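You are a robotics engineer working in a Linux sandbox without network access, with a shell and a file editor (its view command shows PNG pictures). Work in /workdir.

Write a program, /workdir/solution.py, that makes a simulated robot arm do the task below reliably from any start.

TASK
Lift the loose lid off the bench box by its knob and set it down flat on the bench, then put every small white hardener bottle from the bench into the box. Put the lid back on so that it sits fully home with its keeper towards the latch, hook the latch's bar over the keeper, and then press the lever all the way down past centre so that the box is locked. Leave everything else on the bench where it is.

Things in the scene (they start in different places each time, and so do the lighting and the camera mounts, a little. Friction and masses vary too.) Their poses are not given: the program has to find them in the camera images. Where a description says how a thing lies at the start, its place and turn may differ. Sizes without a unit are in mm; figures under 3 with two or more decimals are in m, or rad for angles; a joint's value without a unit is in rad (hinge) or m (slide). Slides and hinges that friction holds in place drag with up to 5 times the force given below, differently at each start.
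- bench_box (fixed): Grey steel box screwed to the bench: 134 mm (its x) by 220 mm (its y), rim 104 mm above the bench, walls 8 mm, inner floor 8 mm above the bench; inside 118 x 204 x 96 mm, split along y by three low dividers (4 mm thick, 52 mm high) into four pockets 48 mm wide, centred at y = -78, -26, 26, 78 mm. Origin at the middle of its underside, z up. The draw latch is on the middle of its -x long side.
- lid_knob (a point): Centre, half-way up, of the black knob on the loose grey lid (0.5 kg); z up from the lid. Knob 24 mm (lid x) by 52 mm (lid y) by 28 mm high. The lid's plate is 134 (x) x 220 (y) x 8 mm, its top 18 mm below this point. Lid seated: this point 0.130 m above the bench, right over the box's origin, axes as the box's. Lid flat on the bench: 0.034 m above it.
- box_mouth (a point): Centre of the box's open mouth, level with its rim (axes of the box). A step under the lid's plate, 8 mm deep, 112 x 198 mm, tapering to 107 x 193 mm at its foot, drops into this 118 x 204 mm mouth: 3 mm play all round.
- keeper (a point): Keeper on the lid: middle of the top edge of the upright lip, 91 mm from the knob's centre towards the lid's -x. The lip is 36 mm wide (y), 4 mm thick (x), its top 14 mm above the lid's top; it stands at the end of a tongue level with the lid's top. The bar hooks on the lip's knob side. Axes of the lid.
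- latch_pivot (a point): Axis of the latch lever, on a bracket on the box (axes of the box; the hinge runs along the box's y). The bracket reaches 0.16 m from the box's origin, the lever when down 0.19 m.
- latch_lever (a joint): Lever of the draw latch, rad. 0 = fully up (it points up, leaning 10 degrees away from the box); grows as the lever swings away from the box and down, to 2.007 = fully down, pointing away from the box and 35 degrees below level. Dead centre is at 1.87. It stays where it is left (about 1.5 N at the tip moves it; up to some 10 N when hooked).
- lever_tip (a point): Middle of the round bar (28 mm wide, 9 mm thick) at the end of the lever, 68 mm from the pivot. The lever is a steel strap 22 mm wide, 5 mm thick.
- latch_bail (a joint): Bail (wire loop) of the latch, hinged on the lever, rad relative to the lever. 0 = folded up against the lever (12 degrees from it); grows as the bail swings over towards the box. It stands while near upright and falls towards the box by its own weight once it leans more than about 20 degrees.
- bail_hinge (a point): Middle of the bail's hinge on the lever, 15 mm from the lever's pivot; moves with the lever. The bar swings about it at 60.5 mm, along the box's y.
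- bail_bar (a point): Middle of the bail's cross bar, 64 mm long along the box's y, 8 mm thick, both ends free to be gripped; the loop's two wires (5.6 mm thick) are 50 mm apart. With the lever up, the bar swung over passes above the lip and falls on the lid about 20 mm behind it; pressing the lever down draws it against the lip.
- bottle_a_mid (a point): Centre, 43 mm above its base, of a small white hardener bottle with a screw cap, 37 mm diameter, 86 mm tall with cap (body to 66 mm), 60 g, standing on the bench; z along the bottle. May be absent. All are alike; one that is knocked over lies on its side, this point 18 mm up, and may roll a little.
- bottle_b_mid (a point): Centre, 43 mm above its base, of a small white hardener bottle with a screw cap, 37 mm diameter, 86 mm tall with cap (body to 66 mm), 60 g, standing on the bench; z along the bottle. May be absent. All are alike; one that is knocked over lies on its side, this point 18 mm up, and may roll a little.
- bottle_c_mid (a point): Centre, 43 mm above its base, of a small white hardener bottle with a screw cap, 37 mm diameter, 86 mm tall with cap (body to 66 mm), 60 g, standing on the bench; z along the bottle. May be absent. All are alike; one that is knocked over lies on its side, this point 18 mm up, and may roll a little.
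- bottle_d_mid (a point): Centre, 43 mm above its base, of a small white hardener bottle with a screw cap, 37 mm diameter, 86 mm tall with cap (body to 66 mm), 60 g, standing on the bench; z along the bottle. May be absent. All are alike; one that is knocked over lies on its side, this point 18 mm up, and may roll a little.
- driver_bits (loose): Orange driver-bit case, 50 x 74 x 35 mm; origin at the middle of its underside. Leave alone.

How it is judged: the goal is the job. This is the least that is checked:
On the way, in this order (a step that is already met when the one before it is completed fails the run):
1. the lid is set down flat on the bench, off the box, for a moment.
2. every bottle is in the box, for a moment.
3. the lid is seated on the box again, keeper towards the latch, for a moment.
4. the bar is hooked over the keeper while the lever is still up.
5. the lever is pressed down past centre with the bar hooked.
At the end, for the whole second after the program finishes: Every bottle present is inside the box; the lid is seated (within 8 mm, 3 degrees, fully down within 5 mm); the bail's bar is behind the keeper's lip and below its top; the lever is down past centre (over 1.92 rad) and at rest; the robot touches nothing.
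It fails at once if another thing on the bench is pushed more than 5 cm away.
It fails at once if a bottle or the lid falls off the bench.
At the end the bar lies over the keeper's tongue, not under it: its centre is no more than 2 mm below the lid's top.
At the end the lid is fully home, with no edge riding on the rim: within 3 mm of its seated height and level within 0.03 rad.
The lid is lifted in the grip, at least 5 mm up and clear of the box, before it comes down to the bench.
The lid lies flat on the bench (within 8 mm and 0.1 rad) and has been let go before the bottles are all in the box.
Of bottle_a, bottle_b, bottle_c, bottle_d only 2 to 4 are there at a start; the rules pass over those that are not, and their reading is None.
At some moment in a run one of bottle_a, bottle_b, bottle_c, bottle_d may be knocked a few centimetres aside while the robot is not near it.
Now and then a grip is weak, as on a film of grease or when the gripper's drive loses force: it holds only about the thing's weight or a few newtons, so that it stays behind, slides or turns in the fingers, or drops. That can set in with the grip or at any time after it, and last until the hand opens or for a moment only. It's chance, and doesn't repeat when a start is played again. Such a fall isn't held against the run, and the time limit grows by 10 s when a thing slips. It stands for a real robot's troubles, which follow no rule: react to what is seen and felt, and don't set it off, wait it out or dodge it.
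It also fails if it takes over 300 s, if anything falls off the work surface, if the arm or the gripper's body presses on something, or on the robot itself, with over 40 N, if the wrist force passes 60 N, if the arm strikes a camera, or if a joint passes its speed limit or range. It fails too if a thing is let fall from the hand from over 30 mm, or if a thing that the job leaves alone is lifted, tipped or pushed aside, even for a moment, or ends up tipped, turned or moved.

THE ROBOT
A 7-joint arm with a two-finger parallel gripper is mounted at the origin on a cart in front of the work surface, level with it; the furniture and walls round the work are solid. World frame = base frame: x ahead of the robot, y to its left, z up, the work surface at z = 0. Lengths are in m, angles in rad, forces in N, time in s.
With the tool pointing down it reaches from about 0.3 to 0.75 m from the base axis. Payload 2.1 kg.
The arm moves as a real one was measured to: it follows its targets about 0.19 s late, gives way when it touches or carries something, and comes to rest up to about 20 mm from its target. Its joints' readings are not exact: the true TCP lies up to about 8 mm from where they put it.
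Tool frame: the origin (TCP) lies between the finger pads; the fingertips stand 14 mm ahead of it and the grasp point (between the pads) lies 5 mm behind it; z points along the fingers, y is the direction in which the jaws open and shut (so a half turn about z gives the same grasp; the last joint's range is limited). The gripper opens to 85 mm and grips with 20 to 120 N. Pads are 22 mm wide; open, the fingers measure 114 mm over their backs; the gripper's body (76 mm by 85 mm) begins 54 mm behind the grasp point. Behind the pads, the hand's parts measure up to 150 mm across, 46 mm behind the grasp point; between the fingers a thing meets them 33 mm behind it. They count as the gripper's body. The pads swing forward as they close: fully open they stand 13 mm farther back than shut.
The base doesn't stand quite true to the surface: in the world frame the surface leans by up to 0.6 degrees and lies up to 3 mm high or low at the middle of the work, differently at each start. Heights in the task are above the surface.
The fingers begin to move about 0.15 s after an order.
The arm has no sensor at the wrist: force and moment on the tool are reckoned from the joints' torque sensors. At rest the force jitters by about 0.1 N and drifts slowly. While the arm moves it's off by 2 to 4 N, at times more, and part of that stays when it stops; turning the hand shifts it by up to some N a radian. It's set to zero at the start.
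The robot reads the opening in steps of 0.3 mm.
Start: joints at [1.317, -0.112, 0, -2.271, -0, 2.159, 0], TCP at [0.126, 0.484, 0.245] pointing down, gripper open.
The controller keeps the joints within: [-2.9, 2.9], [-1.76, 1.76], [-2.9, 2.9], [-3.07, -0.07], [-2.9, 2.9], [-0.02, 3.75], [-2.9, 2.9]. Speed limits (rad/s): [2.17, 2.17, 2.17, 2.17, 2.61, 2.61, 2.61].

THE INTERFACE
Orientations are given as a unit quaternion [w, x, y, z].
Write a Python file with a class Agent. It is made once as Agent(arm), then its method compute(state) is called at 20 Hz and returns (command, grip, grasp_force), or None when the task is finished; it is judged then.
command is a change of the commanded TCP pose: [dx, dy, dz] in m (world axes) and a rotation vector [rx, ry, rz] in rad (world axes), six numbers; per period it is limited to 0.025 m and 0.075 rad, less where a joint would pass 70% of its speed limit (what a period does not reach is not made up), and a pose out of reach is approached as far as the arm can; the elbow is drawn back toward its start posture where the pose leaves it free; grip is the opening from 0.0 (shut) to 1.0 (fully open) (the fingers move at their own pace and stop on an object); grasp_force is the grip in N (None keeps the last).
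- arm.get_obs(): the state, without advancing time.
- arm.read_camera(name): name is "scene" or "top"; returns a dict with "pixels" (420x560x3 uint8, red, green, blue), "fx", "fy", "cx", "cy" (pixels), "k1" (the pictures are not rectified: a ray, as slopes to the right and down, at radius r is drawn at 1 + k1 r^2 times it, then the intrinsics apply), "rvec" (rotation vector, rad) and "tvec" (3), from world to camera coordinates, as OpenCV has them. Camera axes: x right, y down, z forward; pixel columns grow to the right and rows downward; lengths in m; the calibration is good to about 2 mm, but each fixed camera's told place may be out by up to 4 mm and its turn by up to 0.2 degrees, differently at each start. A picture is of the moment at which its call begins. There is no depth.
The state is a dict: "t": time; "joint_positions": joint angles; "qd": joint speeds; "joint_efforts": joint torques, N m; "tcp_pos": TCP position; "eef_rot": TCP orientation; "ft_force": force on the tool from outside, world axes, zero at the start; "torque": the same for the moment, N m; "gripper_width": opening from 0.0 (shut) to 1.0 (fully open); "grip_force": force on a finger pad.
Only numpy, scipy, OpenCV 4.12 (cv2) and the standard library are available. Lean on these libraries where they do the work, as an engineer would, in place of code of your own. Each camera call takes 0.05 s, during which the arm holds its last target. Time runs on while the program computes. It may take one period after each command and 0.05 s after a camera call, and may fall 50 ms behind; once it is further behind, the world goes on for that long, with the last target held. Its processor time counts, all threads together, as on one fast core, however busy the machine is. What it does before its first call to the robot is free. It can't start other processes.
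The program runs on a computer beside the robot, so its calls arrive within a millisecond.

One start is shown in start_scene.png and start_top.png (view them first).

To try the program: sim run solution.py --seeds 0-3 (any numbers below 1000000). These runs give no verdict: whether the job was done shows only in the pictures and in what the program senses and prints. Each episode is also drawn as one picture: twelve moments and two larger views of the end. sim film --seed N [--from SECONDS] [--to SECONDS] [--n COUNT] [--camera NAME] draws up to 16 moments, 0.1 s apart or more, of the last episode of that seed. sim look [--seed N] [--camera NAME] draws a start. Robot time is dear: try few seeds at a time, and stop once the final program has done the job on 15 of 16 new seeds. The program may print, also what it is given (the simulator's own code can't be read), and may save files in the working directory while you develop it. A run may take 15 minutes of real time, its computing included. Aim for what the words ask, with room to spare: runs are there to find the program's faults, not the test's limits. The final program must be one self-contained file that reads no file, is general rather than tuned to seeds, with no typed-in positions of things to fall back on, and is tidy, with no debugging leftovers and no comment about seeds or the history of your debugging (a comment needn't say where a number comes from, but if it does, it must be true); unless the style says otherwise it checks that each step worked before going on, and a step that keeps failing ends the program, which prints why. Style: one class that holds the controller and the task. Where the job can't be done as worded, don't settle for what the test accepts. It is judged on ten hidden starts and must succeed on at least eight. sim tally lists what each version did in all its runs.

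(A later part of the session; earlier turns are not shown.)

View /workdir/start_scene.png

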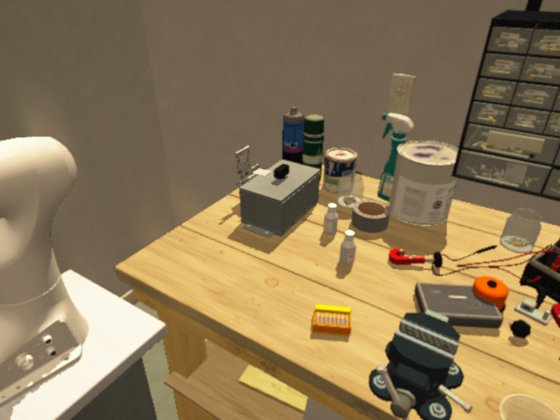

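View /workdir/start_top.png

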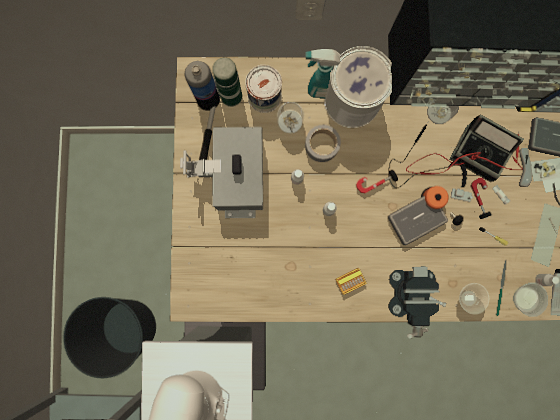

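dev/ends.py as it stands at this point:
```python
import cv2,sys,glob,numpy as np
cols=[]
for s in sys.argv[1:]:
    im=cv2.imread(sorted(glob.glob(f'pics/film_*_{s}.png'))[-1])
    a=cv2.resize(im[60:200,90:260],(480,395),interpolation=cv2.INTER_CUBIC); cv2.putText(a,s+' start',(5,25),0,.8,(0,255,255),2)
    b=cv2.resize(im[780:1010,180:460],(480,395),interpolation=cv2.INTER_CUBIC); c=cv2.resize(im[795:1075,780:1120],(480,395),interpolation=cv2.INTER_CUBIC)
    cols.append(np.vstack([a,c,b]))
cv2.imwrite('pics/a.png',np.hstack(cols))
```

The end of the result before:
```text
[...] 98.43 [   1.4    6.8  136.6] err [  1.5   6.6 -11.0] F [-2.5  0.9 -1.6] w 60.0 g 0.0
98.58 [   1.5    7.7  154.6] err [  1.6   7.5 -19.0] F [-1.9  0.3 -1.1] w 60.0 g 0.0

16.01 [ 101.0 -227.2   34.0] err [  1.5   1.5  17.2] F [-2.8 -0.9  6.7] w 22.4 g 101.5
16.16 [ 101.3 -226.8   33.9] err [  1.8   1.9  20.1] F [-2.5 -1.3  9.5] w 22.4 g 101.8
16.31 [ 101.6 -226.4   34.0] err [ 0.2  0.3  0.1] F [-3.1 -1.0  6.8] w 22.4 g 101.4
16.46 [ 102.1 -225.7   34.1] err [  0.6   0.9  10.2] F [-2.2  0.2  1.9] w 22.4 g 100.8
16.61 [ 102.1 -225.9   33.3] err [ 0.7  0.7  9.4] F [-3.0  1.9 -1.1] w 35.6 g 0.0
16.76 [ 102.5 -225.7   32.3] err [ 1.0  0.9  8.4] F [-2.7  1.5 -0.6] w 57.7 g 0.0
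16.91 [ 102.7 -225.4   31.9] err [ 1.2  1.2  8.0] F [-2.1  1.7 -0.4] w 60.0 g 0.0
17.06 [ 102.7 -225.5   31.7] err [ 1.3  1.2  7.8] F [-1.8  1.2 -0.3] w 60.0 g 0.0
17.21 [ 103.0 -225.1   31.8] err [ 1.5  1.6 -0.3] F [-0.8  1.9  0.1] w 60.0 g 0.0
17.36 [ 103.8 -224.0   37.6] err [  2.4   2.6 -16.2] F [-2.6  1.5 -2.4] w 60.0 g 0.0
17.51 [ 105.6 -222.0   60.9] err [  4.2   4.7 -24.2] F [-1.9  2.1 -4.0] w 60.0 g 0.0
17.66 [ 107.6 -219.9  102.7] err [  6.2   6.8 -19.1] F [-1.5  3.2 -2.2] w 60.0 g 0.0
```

```bash
cd /workdir && md5sum solution.py && sim run solution.py --seeds 500-503 2>&1 | tail -100 && python3 dev/ends.py 500 501 502 503
```

View /workdir/pics/a.png

```text
b9d051f5c6aa4e99c0e085688dfd9813  solution.py
seed 500: ran (158.76 s, 1.01 s of it while the program computed)
  peaks (forces smoothed over 0.04 s; joint_speed as a share of its limit): {'wrist_N': 25.94, 'joint_speed': 0.69}
  printed:
      0.0 s  box at [ 0.578 -0.102], 3 bottles
     20.3 s  the lid is on the bench
     38.0 s  bottles: 0 in the box, 3 standing, 0 fallen
     58.0 s  bottles: 1 in the box, 2 standing, 0 fallen
     77.4 s  bottles: 2 in the box, 1 standing, 0 fallen
     97.9 s  bottles: 3 in the box, 0 standing, 0 fallen
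    126.0 s  the lid's corner is -1.4 mm from its seated height
    130.0 s  the lid's corner is -0.0 mm from its seated height
    130.0 s  the lid is seated
    140.6 s  the bar is over the keeper
    154.2 s  the lever stops -3.4 mm from its lowest height
    157.4 s  done: the box is locked
seed 501: ran (158.07 s, 1.12 s of it while the program computed)
  peaks (forces smoothed over 0.04 s; joint_speed as a share of its limit): {'wrist_N': 24.9, 'joint_speed': 0.61}
  printed:
      0.0 s  box at [ 0.651 -0.143], 3 bottles
     20.4 s  the lid is on the bench
     38.8 s  bottles: 0 in the box, 3 standing, 0 fallen
     58.3 s  bottles: 1 in the box, 2 standing, 0 fallen
     77.9 s  bottles: 2 in the box, 1 standing, 0 fallen
     97.9 s  bottles: 3 in the box, 0 standing, 0 fallen
    124.5 s  the lid's corner is -0.8 mm from its seated height
    128.8 s  the lid's corner is -0.4 mm from its seated height
    128.8 s  the lid is seated
    139.3 s  the bar is over the keeper
    153.6 s  the lever stops -2.9 mm from its lowest height
    156.7 s  done: the box is locked
seed 502: ran (154.42 s, 1.18 s of it while the program computed)
  peaks (forces smoothed over 0.04 s; joint_speed as a share of its limit): {'wrist_N': 28.39, 'joint_speed': 0.61}
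  printed:
      0.0 s  box at [ 0.563 -0.17 ], 3 bottles
     20.9 s  the lid is on the bench
     39.1 s  bottles: 0 in the box, 3 standing, 0 fallen
     55.4 s  bottles: 1 in the box, 2 standing, 0 fallen
     74.6 s  bottles: 2 in the box, 1 standing, 0 fallen
     94.0 s  bottles: 3 in the box, 0 standing, 0 fallen
    121.9 s  the lid's corner is 0.3 mm from its seated height
    126.3 s  the lid's corner is -0.6 mm from its seated height
    126.3 s  the lid is seated
    136.9 s  the bar is over the keeper
    149.9 s  the lever stops 1.3 mm from its lowest height
    153.0 s  done: the box is locked
seed 503: ran (182.29 s, 1.19 s of it while the program computed)
  peaks (forces smoothed over 0.04 s; joint_speed as a share of its limit): {'wrist_N': 29.02, 'joint_speed': 0.6}
  printed:
      0.0 s  box at [ 0.625 -0.159], 3 bottles
     20.3 s  the lid is on the bench
     38.5 s  bottles: 0 in the box, 3 standing, 0 fallen
     47.5 s  the grip does not hold
     52.2 s  bottles: 0 in the box, 3 standing, 0 fallen
     58.8 s  there is nothing between the fingers
     62.4 s  bottles: 0 in the box, 3 standing, 0 fallen
     81.3 s  bottles: 1 in the box, 2 standing, 0 fallen
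    101.5 s  bottles: 2 in the box, 1 standing, 0 fallen
    121.7 s  bottles: 3 in the box, 0 standing, 0 fallen
    149.1 s  the lid's corner is -1.2 mm from its seated height
    153.3 s  the lid's corner is 0.2 mm from its seated height
    153.3 s  the lid is seated
    163.9 s  the bar is over the keeper
    177.8 s  the lever stops 1.5 mm from its lowest height
    180.9 s  done: the box is locked
seed 500 drawn, picture: /workdir/pics/film_96_500.png
seed 501 drawn, picture: /workdir/pics/film_96_501.png
seed 502 drawn, picture: /workdir/pics/film_96_502.png
seed 503 drawn, picture: /workdir/pics/film_96_503.png
4 run
```

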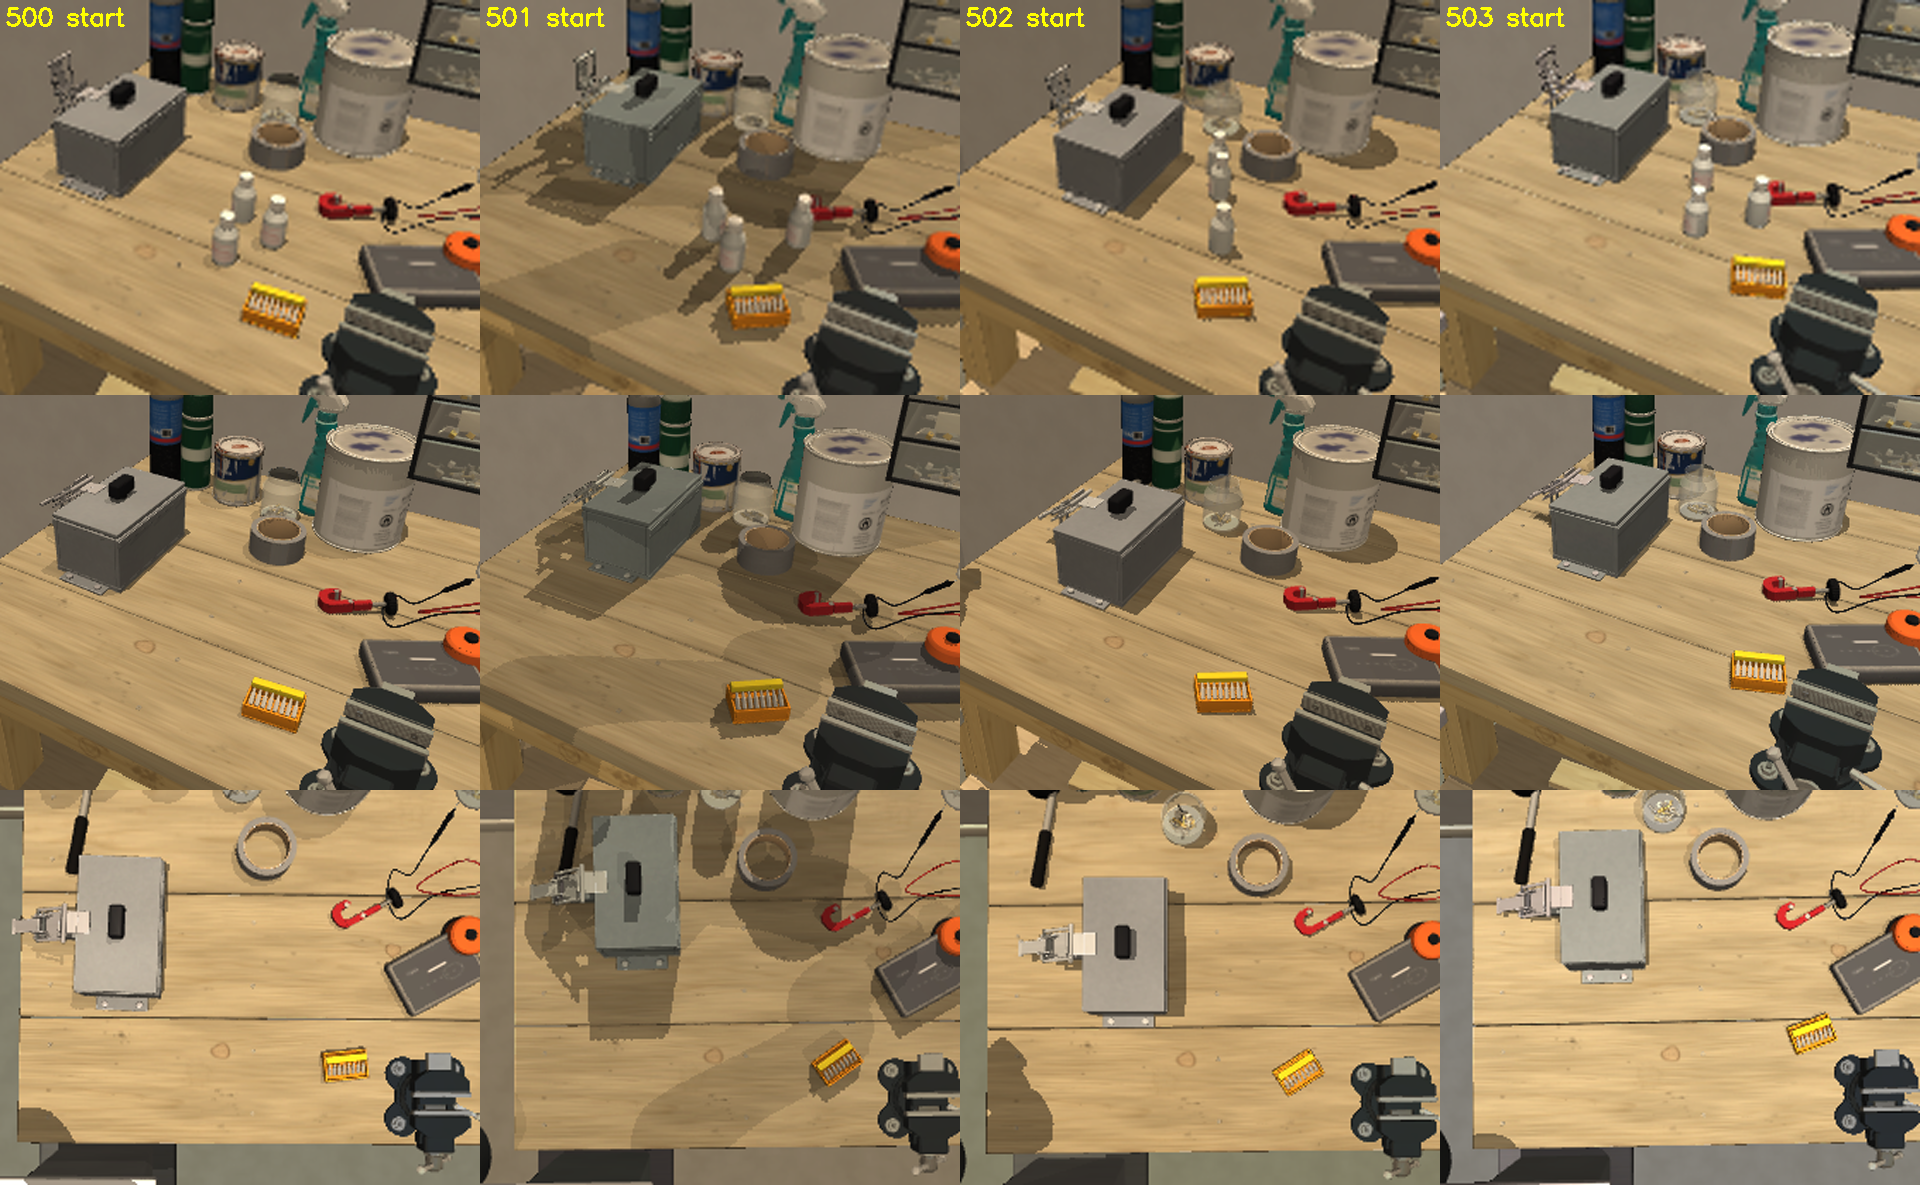

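```bash
cd /workdir && sim film --seed 503 --from 46 --to 62 --n 12 --camera top; sim run solution.py --seeds 504-507 2>&1 | tail -100 && python3 dev/ends.py 504 505 506 507; ls -t pics | head -8
```

View /workdir/pics/a.png

```text
picture: /workdir/pics/part_1_503.png
seed 504: ran (174.35 s, 1.25 s of it while the program computed)
  peaks (forces smoothed over 0.04 s; joint_speed as a share of its limit): {'wrist_N': 30.34, 'joint_speed': 0.62}
  printed:
      0.0 s  box at [ 0.547 -0.137], 3 bottles
     20.6 s  the lid is on the bench
     38.8 s  bottles: 0 in the box, 3 standing, 0 fallen
     57.4 s  bottles: 1 in the box, 2 standing, 0 fallen
     77.1 s  bottles: 2 in the box, 1 standing, 0 fallen
     88.1 s  the grip does not hold
     92.9 s  bottles: 2 in the box, 1 standing, 0 fallen
    112.6 s  bottles: 3 in the box, 0 standing, 0 fallen
    140.7 s  the lid's corner is -0.8 mm from its seated height
    145.2 s  the lid's corner is 0.1 mm from its seated height
    145.2 s  the lid is seated
    155.7 s  the bar is over the keeper
    169.9 s  the lever stops -0.9 mm from its lowest height
    172.9 s  done: the box is locked
seed 505: ran (157.44 s, 1.19 s of it while the program computed)
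  peaks (forces smoothed over 0.04 s; joint_speed as a share of its limit): {'wrist_N': 27.92, 'joint_speed': 0.69}
  printed:
      0.0 s  box at [ 0.56  -0.137], 3 bottles
     20.4 s  the lid is on the bench
     38.4 s  bottles: 0 in the box, 3 standing, 0 fallen
     57.2 s  bottles: 1 in the box, 2 standing, 0 fallen
     76.2 s  bottles: 2 in the box, 1 standing, 0 fallen
     96.0 s  bottles: 3 in the box, 0 standing, 0 fallen
    124.7 s  the lid's corner is -1.0 mm from its seated height
    128.7 s  the lid's corner is -0.1 mm from its seated height
    128.7 s  the lid is seated
    139.2 s  the bar is over the keeper
    153.1 s  the lever stops -2.4 mm from its lowest height
    156.0 s  done: the box is locked
seed 506: ran (183.93 s, 1.43 s of it while the program computed)
  peaks (forces smoothed over 0.04 s; joint_speed as a share of its limit): {'wrist_N': 28.26, 'joint_speed': 0.63}
  printed:
      0.0 s  box at [ 0.552 -0.12 ], 3 bottles
     20.4 s  the lid is on the bench
     38.5 s  bottles: 0 in the box, 3 standing, 0 fallen
     47.3 s  the grip does not hold
     51.7 s  bottles: 0 in the box, 3 standing, 0 fallen
     60.5 s  the grip does not hold
     64.9 s  bottles: 0 in the box, 3 standing, 0 fallen
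     83.8 s  bottles: 1 in the box, 2 standing, 0 fallen
    103.7 s  bottles: 2 in the box, 1 standing, 0 fallen
    122.9 s  bottles: 3 in the box, 0 standing, 0 fallen
    151.2 s  the lid's corner is -1.0 mm from its seated height
    155.2 s  the lid's corner is -0.3 mm from its seated height
    155.2 s  the lid is seated
    165.8 s  the bar is over the keeper
    179.4 s  the lever stops -2.4 mm from its lowest height
    182.5 s  done: the box is locked
seed 507: ran (159.39 s, 1.29 s of it while the program computed)
  peaks (forces smoothed over 0.04 s; joint_speed as a share of its limit): {'wrist_N': 31.24, 'joint_speed': 0.61}
  printed:
      0.0 s  box at [ 0.55 -0.18], 3 bottles
     21.1 s  the lid is on the bench
     39.5 s  bottles: 0 in the box, 3 standing, 0 fallen
     58.8 s  bottles: 1 in the box, 2 standing, 0 fallen
     78.3 s  bottles: 2 in the box, 1 standing, 0 fallen
     98.3 s  bottles: 3 in the box, 0 standing, 0 fallen
    126.4 s  the lid's corner is -0.4 mm from its seated height
    130.8 s  the lid's corner is -0.5 mm from its seated height
    130.8 s  the lid is seated
    141.4 s  the bar is over the keeper
    154.9 s  the lever stops -1.7 mm from its lowest height
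    158.0 s  done: the box is locked
seed 504 drawn, picture: /workdir/pics/film_100_504.png
seed 505 drawn, picture: /workdir/pics/film_100_505.png
seed 506 drawn, picture: /workdir/pics/film_100_506.png
seed 507 drawn, picture: /workdir/pics/film_100_507.png
4 run
a.png
film_100_507.png
film_100_506.png
film_100_505.png
film_100_504.png
part_1_503.png
film_96_503.png
film_96_502.png
```

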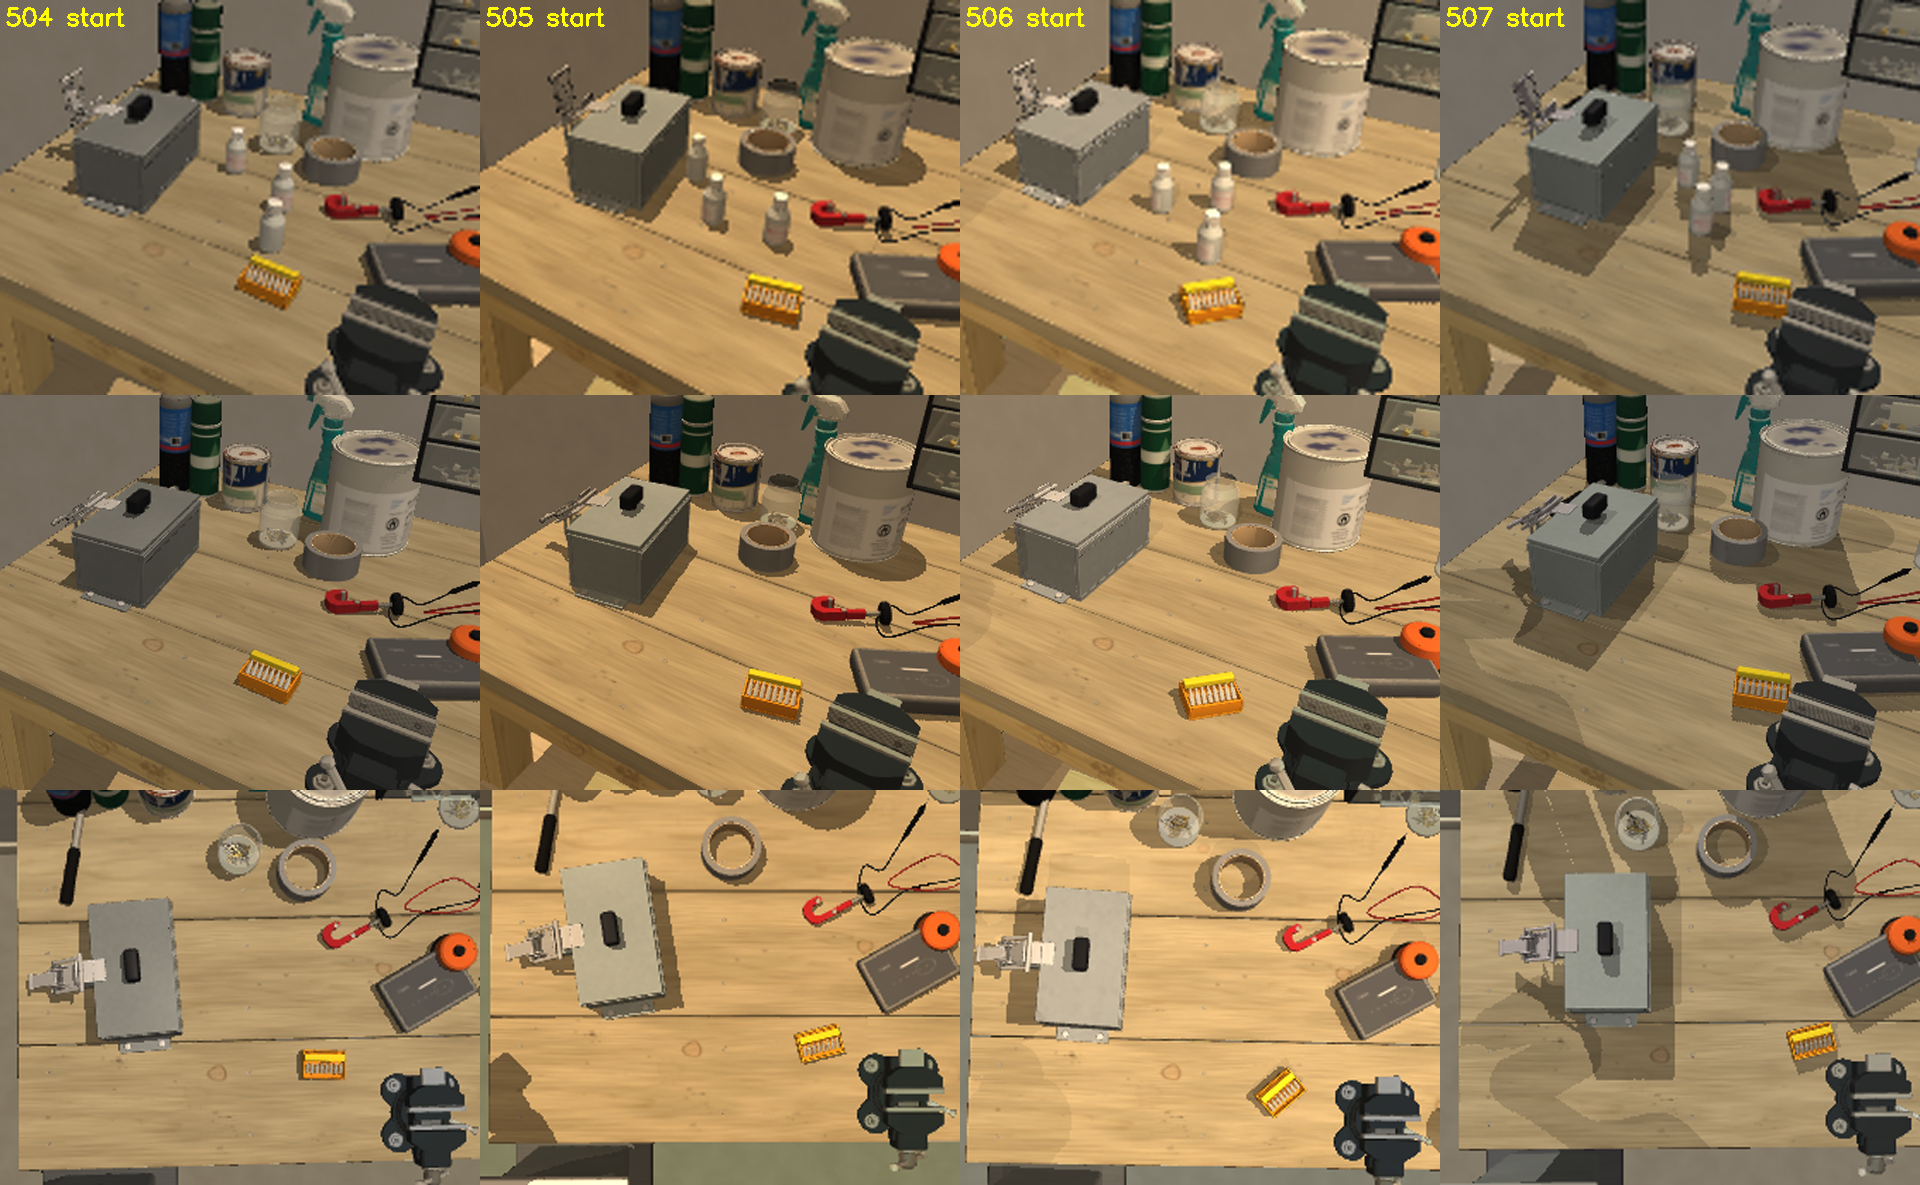

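View /workdir/pics/part_1_503.png

```bash
cd /workdir && sim run solution.py --seeds 508-511 2>&1 | tail -100 && python3 dev/ends.py 508 509 510 511
```

View /workdir/pics/a.png

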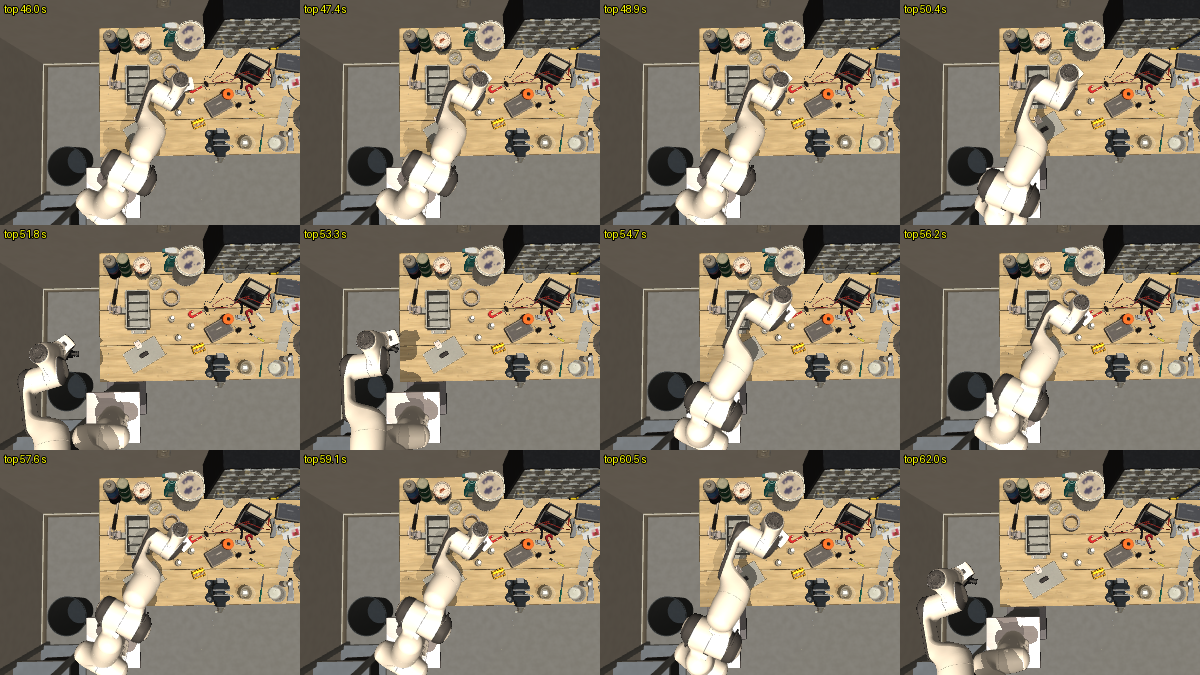

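```text
seed 508: ran (180.82 s, 1.22 s of it while the program computed)
  peaks (forces smoothed over 0.04 s; joint_speed as a share of its limit): {'wrist_N': 28.11, 'joint_speed': 0.6}
  printed:
      0.0 s  box at [ 0.612 -0.185], 4 bottles
     20.6 s  the lid is on the bench
     39.6 s  bottles: 0 in the box, 4 standing, 0 fallen
     59.1 s  bottles: 1 in the box, 3 standing, 0 fallen
     78.7 s  bottles: 2 in the box, 2 standing, 0 fallen
     98.6 s  bottles: 3 in the box, 1 standing, 0 fallen
    118.6 s  bottles: 4 in the box, 0 standing, 0 fallen
    146.9 s  the lid's corner is -0.8 mm from its seated height
    150.9 s  the lid's corner is 0.2 mm from its seated height
    150.9 s  the lid is seated
    161.6 s  the bar is over the keeper
    176.2 s  the lever stops -1.7 mm from its lowest height
    179.4 s  done: the box is locked
seed 509: ran (223.97 s, 2.73 s of it while the program computed)
  peaks (forces smoothed over 0.04 s; joint_speed as a share of its limit): {'wrist_N': 29.41, 'joint_speed': 0.7}
  printed:
      0.0 s  box at [ 0.577 -0.117], 4 bottles
     20.1 s  the lid is on the bench
     38.3 s  bottles: 0 in the box, 3 standing, 1 fallen
     57.4 s  bottles: 1 in the box, 2 standing, 1 fallen
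     76.3 s  bottles: 2 in the box, 1 standing, 1 fallen
     96.3 s  bottles: 3 in the box, 0 standing, 1 fallen
    125.5 s  bottles: 3 in the box, 1 standing, 0 fallen
    145.9 s  bottles: 4 in the box, 0 standing, 0 fallen
    157.4 s  the grip does not hold
    163.4 s  the lid is not seated
    191.1 s  the lid's corner is 0.5 mm from its seated height
    195.6 s  the lid's corner is -0.8 mm from its seated height
    195.6 s  the lid is seated
    206.0 s  the bar is over the keeper
    219.5 s  the lever stops -0.1 mm from its lowest height
    222.6 s  done: the box is locked
seed 510: ran (159.37 s, 0.97 s of it while the program computed)
  peaks (forces smoothed over 0.04 s; joint_speed as a share of its limit): {'wrist_N': 27.93, 'joint_speed': 0.65}
  printed:
      0.0 s  box at [ 0.599 -0.135], 3 bottles
     20.4 s  the lid is on the bench
     39.1 s  bottles: 0 in the box, 3 standing, 0 fallen
     58.0 s  bottles: 1 in the box, 2 standing, 0 fallen
     77.1 s  bottles: 2 in the box, 1 standing, 0 fallen
     98.1 s  bottles: 3 in the box, 0 standing, 0 fallen
    125.9 s  the lid's corner is -0.8 mm from its seated height
    130.2 s  the lid's corner is 0.2 mm from its seated height
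    130.2 s  the lid is seated
    140.7 s  the bar is over the keeper
    154.9 s  the lever stops -0.9 mm from its lowest height
    158.0 s  done: the box is locked
seed 511: ran (178.06 s, 1.16 s of it while the program computed)
  peaks (forces smoothed over 0.04 s; joint_speed as a share of its limit): {'wrist_N': 28.09, 'joint_speed': 0.69}
  printed:
      0.0 s  box at [ 0.58  -0.152], 4 bottles
     20.9 s  the lid is on the bench
     38.2 s  bottles: 0 in the box, 4 standing, 0 fallen
     57.3 s  bottles: 1 in the box, 3 standing, 0 fallen
     76.0 s  bottles: 2 in the box, 2 standing, 0 fallen
     95.9 s  bottles: 3 in the box, 1 standing, 0 fallen
    116.8 s  bottles: 4 in the box, 0 standing, 0 fallen
    145.6 s  the lid's corner is 0.6 mm from its seated height
    150.3 s  the lid's corner is -0.7 mm from its seated height
    150.3 s  the lid is seated
    160.8 s  the bar is over the keeper
    173.7 s  the lever stops 1.6 mm from its lowest height
    176.7 s  done: the box is locked
seed 508 drawn, picture: /workdir/pics/film_104_508.png
seed 509 drawn, picture: /workdir/pics/film_104_509.png
seed 510 drawn, picture: /workdir/pics/film_104_510.png
seed 511 drawn, picture: /workdir/pics/film_104_511.png
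4 run
```

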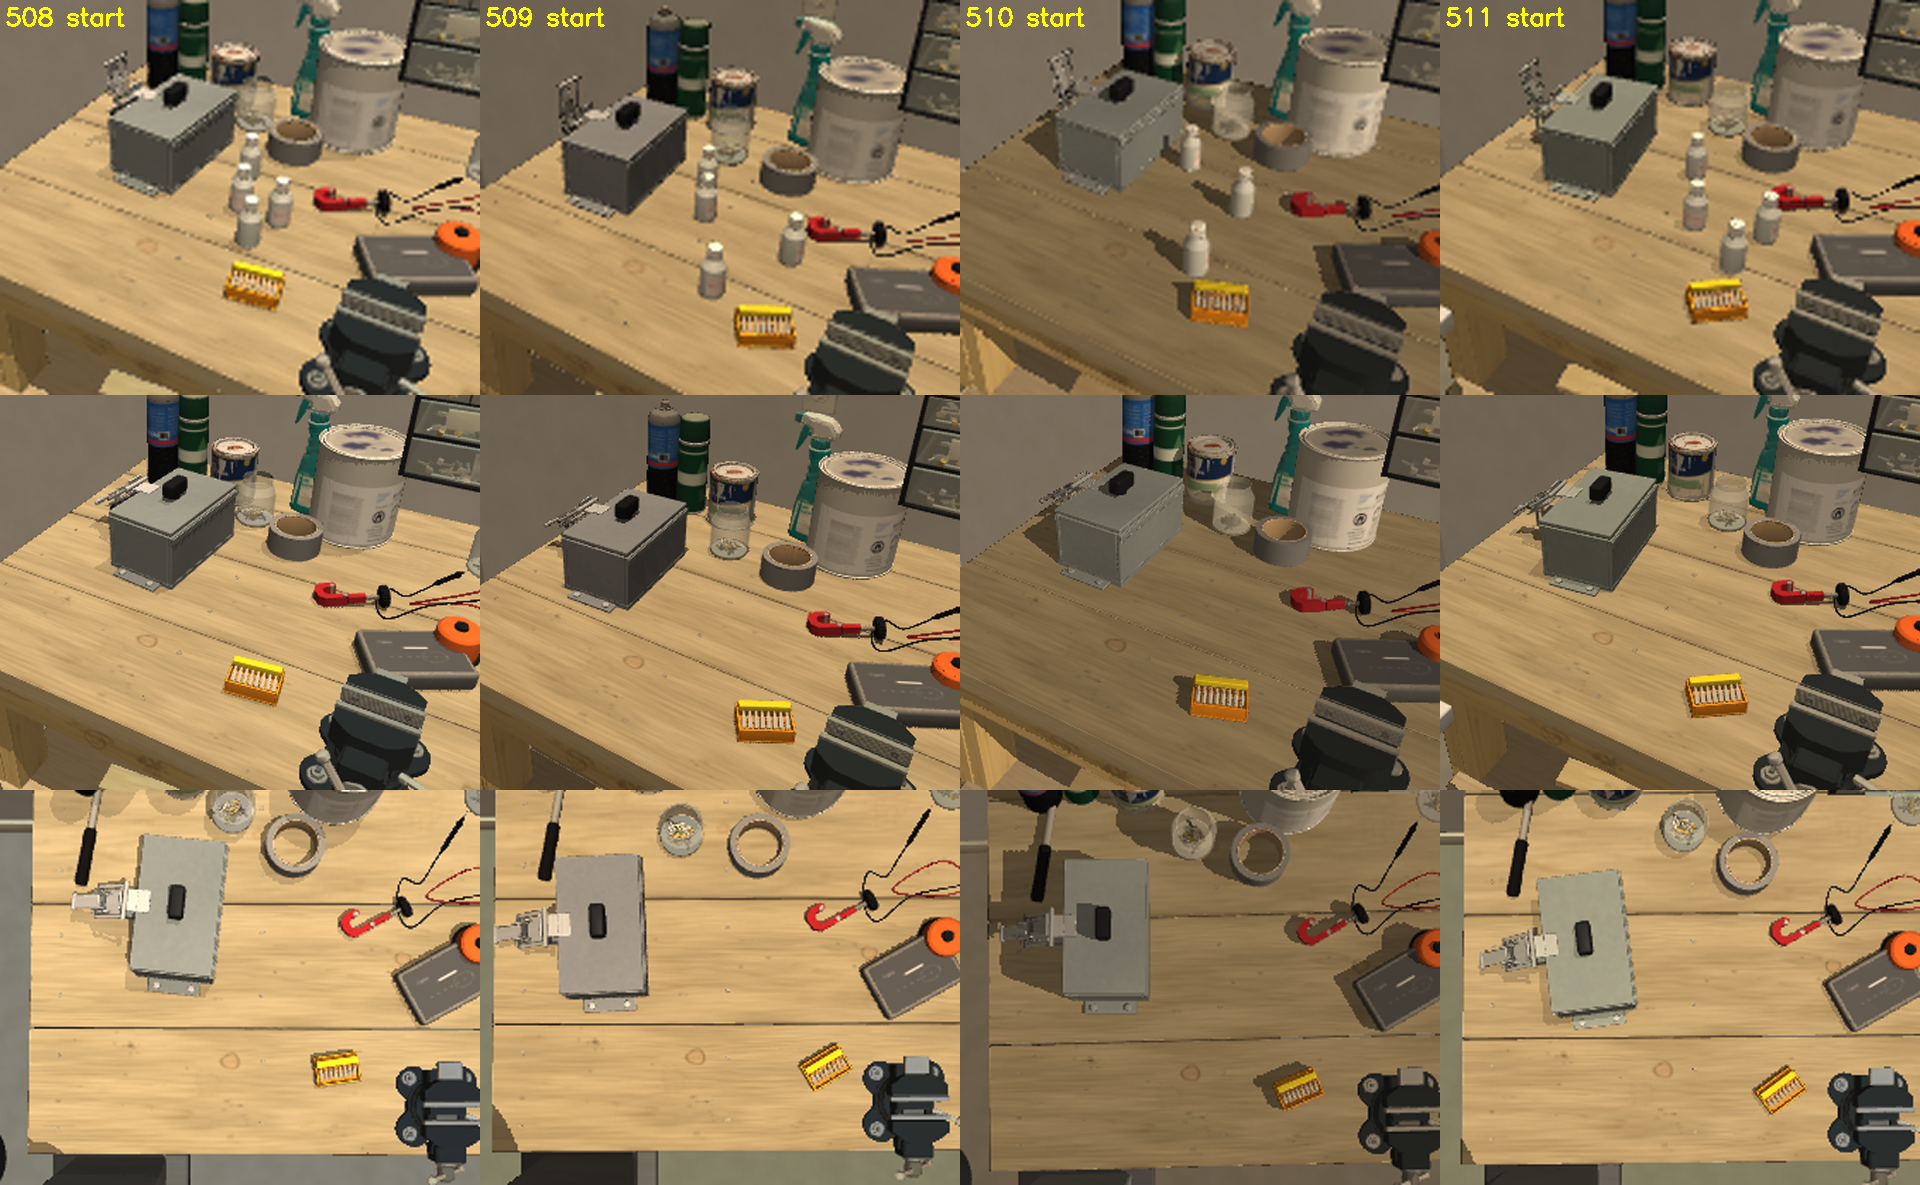

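```bash
cd /workdir && sim film --seed 509 --from 2 --to 38 --n 16 --camera scene; cp $(ls -t pics/part_*_509.png | head -1) pics/b.png; sim run solution.py --seeds 512-515 2>&1 | tail -100 && python3 dev/ends.py 512 513 514 515
```

View /workdir/pics/b.png

View /workdir/pics/a.png

```text
picture: /workdir/pics/part_2_509.png
seed 512: ran (179.77 s, 0.82 s of it while the program computed)
  peaks (forces smoothed over 0.04 s; joint_speed as a share of its limit): {'wrist_N': 29.21, 'joint_speed': 0.64}
  printed:
      0.0 s  box at [ 0.627 -0.161], 4 bottles
     20.6 s  the lid is on the bench
     38.5 s  bottles: 0 in the box, 4 standing, 0 fallen
     57.7 s  bottles: 1 in the box, 3 standing, 0 fallen
     76.8 s  bottles: 2 in the box, 2 standing, 0 fallen
     97.0 s  bottles: 3 in the box, 1 standing, 0 fallen
    118.0 s  bottles: 4 in the box, 0 standing, 0 fallen
    145.5 s  the lid's corner is -1.2 mm from its seated height
    149.7 s  the lid's corner is -0.1 mm from its seated height
    149.7 s  the lid is seated
    160.3 s  the bar is over the keeper
    175.2 s  the lever stops -2.7 mm from its lowest height
    178.4 s  done: the box is locked
seed 513: ran (178.29 s, 1.04 s of it while the program computed)
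  peaks (forces smoothed over 0.04 s; joint_speed as a share of its limit): {'wrist_N': 27.81, 'joint_speed': 0.69}
  printed:
      0.0 s  box at [ 0.583 -0.121], 4 bottles
     20.4 s  the lid is on the bench
     37.9 s  bottles: 0 in the box, 4 standing, 0 fallen
     56.9 s  bottles: 1 in the box, 3 standing, 0 fallen
     76.2 s  bottles: 2 in the box, 2 standing, 0 fallen
     95.9 s  bottles: 3 in the box, 1 standing, 0 fallen
    116.5 s  bottles: 4 in the box, 0 standing, 0 fallen
    144.5 s  the lid's corner is -0.9 mm from its seated height
    149.0 s  the lid's corner is 0.2 mm from its seated height
    149.0 s  the lid is seated
    159.6 s  the bar is over the keeper
    173.7 s  the lever stops 1.0 mm from its lowest height
    176.9 s  done: the box is locked
seed 514: ran (192.15 s, 1.2 s of it while the program computed)
  peaks (forces smoothed over 0.04 s; joint_speed as a share of its limit): {'wrist_N': 30.35, 'joint_speed': 0.67}
  printed:
      0.0 s  box at [ 0.575 -0.176], 4 bottles
      9.6 s  the grip does not hold
     15.4 s  the lid is not at its place on the bench
     34.2 s  the lid is on the bench
     52.2 s  bottles: 0 in the box, 4 standing, 0 fallen
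     71.7 s  bottles: 1 in the box, 3 standing, 0 fallen
     91.3 s  bottles: 2 in the box, 2 standing, 0 fallen
    111.1 s  bottles: 3 in the box, 1 standing, 0 fallen
    131.2 s  bottles: 4 in the box, 0 standing, 0 fallen
    159.3 s  the lid's corner is -1.5 mm from its seated height
    163.7 s  the lid's corner is 0.2 mm from its seated height
    163.7 s  the lid is seated
    174.2 s  the bar is over the keeper
    187.7 s  the lever stops -0.2 mm from its lowest height
    190.8 s  done: the box is locked
seed 515: ran (193.87 s, 1.57 s of it while the program computed)
  peaks (forces smoothed over 0.04 s; joint_speed as a share of its limit): {'wrist_N': 27.57, 'joint_speed': 0.6}
  printed:
      0.0 s  box at [ 0.582 -0.191], 4 bottles
     19.9 s  the lid is on the bench
     37.6 s  bottles: 0 in the box, 4 standing, 0 fallen
     44.1 s  there is nothing between the fingers
     47.6 s  bottles: 0 in the box, 4 standing, 0 fallen
     54.1 s  the grip does not hold
     58.4 s  bottles: 0 in the box, 4 standing, 0 fallen
     75.3 s  bottles: 1 in the box, 3 standing, 0 fallen
     94.6 s  bottles: 2 in the box, 2 standing, 0 fallen
    114.1 s  bottles: 3 in the box, 1 standing, 0 fallen
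    134.0 s  bottles: 4 in the box, 0 standing, 0 fallen
    160.6 s  the lid's corner is 0.3 mm from its seated height
    165.1 s  the lid's corner is -0.5 mm from its seated height
    165.1 s  the lid is seated
    175.7 s  the bar is over the keeper
    189.5 s  the lever stops 1.5 mm from its lowest height
    192.5 s  done: the box is locked
seed 512 drawn, picture: /workdir/pics/film_108_512.png
seed 513 drawn, picture: /workdir/pics/film_108_513.png
seed 514 drawn, picture: /workdir/pics/film_108_514.png
seed 515 drawn, picture: /workdir/pics/film_108_515.png
4 run
```

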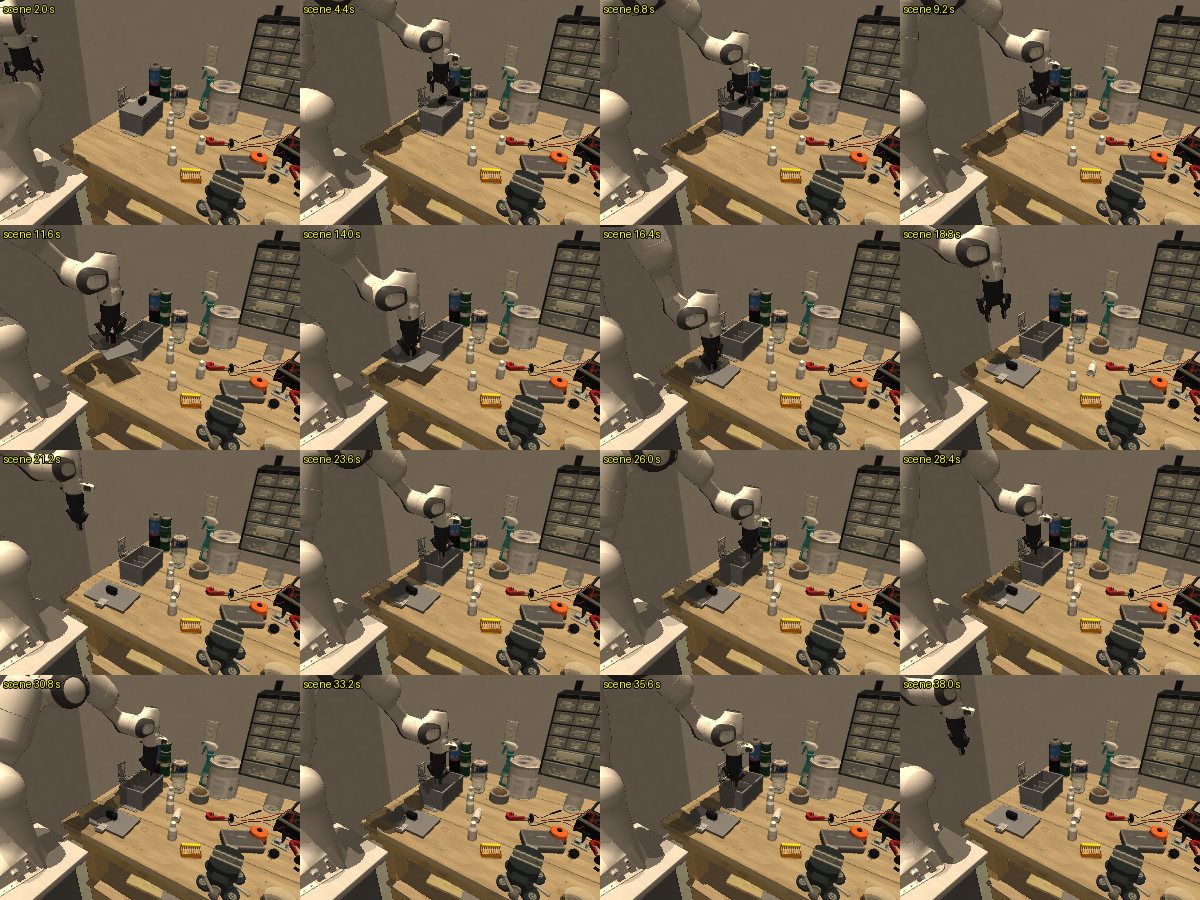

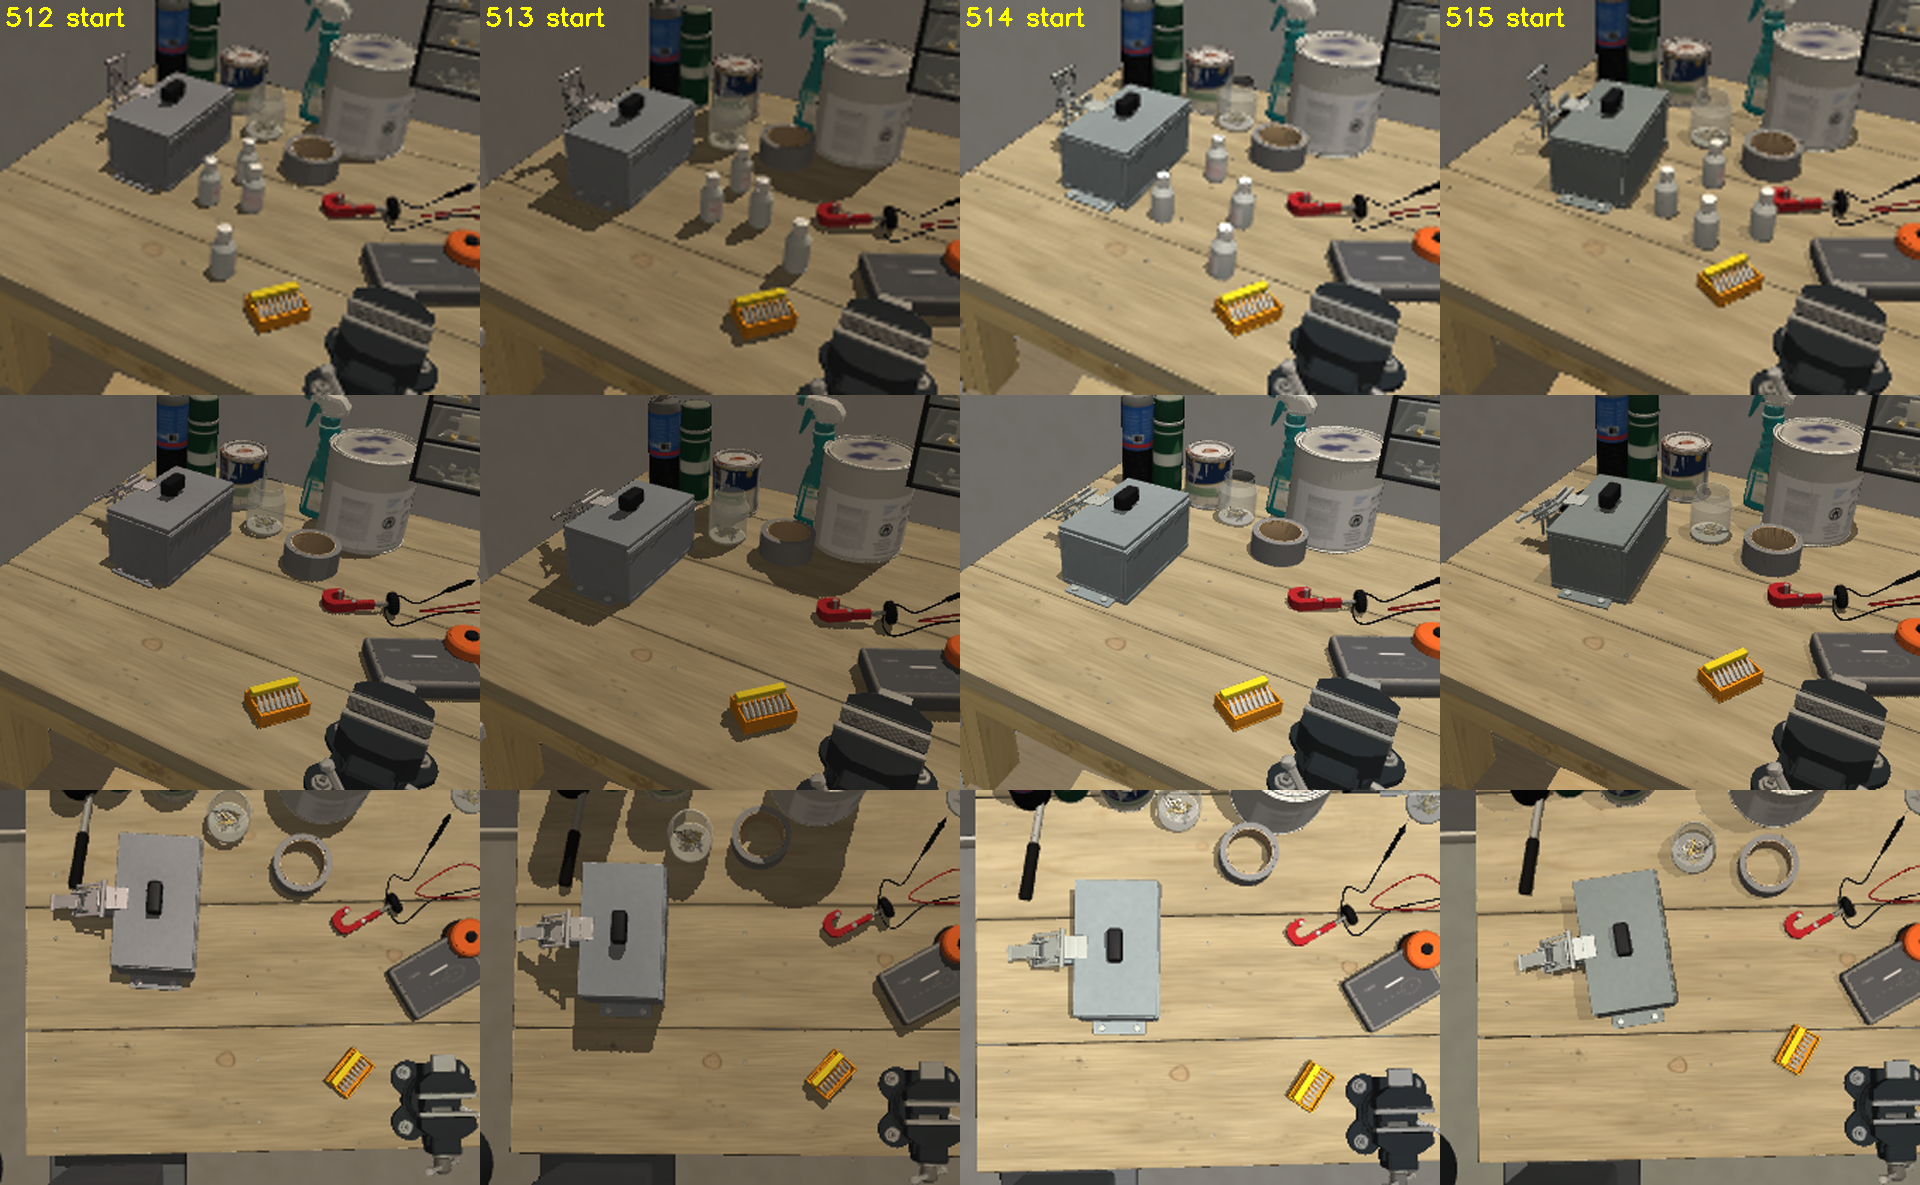

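```bash
cd /workdir && sim film --seed 515 --from 37.5 --to 47.5 --n 8 --camera scene; cp $(ls -t pics/part_*_515.png | head -1) pics/b.png; md5sum solution.py; sim tally | tail -15; grep -nEi "seed|debug|open\(|pickle|TODO" solution.py; python3 -m pyflakes solution.py 2>&1 | head; wc -l solution.py
```

View /workdir/pics/b.png

```text
picture: /workdir/pics/part_3_515.png
b9d051f5c6aa4e99c0e085688dfd9813  solution.py
versions 1-5: 22 runs
version 6, dev/dbg.py: 3 runs, on seeds 1,3,5; peak wrist force 27 N, highest fall 97 mm, largest shift of a thing to be left alone 0 mm
version 7, dev/dbg.py: 3 runs, on seeds 1,3,5; peak wrist force 28 N, highest fall 69 mm, largest shift of a thing to be left alone 5 mm
version 8, dev/dbg.py: 4 runs, on seeds 3,100-102; peak wrist force 31 N, highest fall 10 mm, largest shift of a thing to be left alone 0 mm
version 9, dev/dbg.py: 1 runs, on seeds 3; peak wrist force 11 N, highest fall 7 mm, largest shift of a thing to be left alone 0 mm
version 10, solution.py: 8 runs, on seeds 200-207; peak wrist force 30 N, highest fall 2 mm, largest shift of a thing to be left alone 0 mm
version 11, dev/grab.py: 40 runs, on seeds 205,300-338; peak wrist force 0 N, highest fall 0 mm, largest shift of a thing to be left alone 0 mm
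version 12, dev/dbg.py: 3 runs, on seeds 205,307,309; peak wrist force 29 N, highest fall 0 mm, largest shift of a thing to be left alone 0 mm
version 13, dev/dbg.py: 2 runs, on seeds 205,316; peak wrist force 30 N, highest fall 0 mm, largest shift of a thing to be left alone 0 mm
version 14, solution.py: 4 runs, on seeds 400-403; peak wrist force 28 N, highest fall 0 mm, largest shift of a thing to be left alone 0 mm
version 15, dev/dbg.py: 1 runs, on seeds 402; peak wrist force 30 N, highest fall 0 mm, largest shift of a thing to be left alone 0 mm
version 16, dev/dbg.py: 1 runs, on seeds 402; peak wrist force 30 N, highest fall 0 mm, largest shift of a thing to be left alone 0 mm
version 17, solution.py as it stands: 16 runs, on seeds 500-515; peak wrist force 31 N, highest fall 0 mm, largest shift of a thing to be left alone 0 mm
984 solution.py
```

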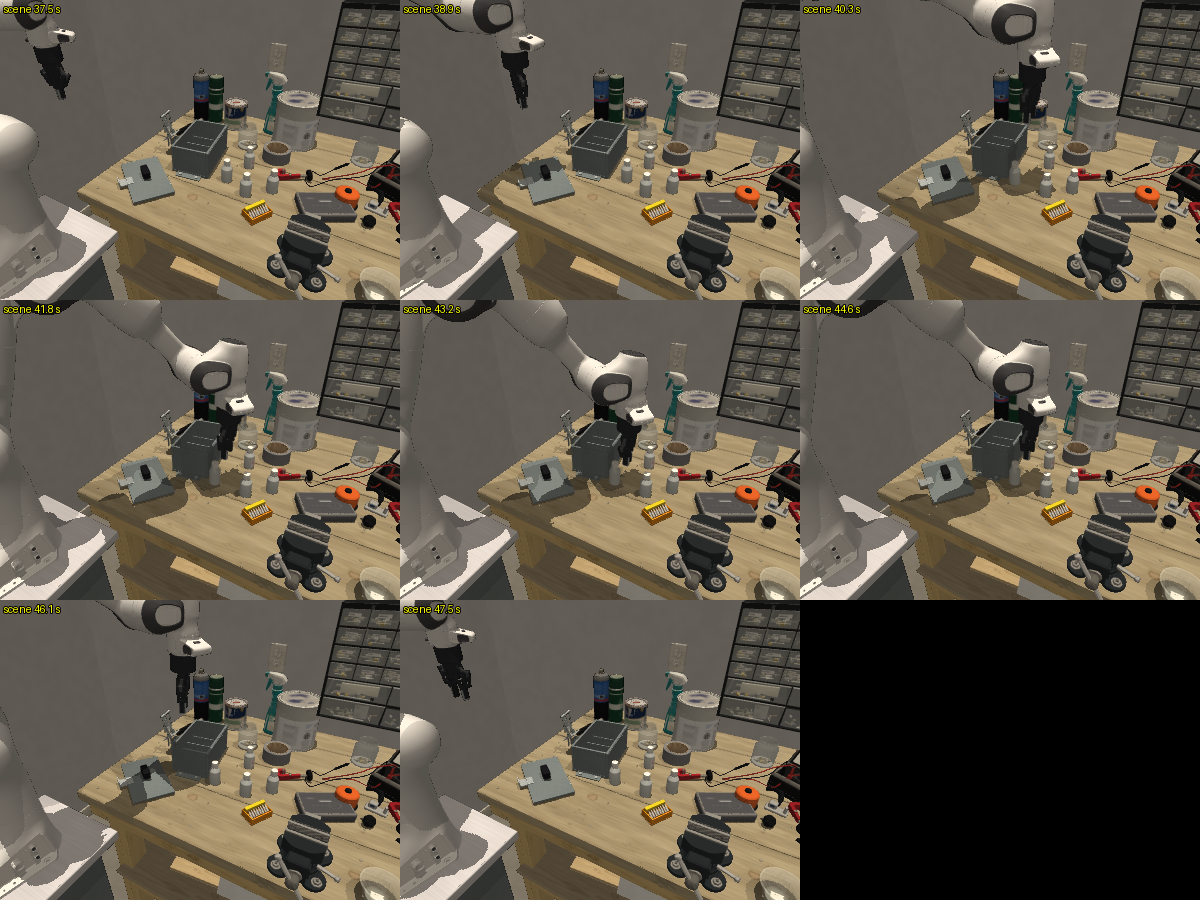

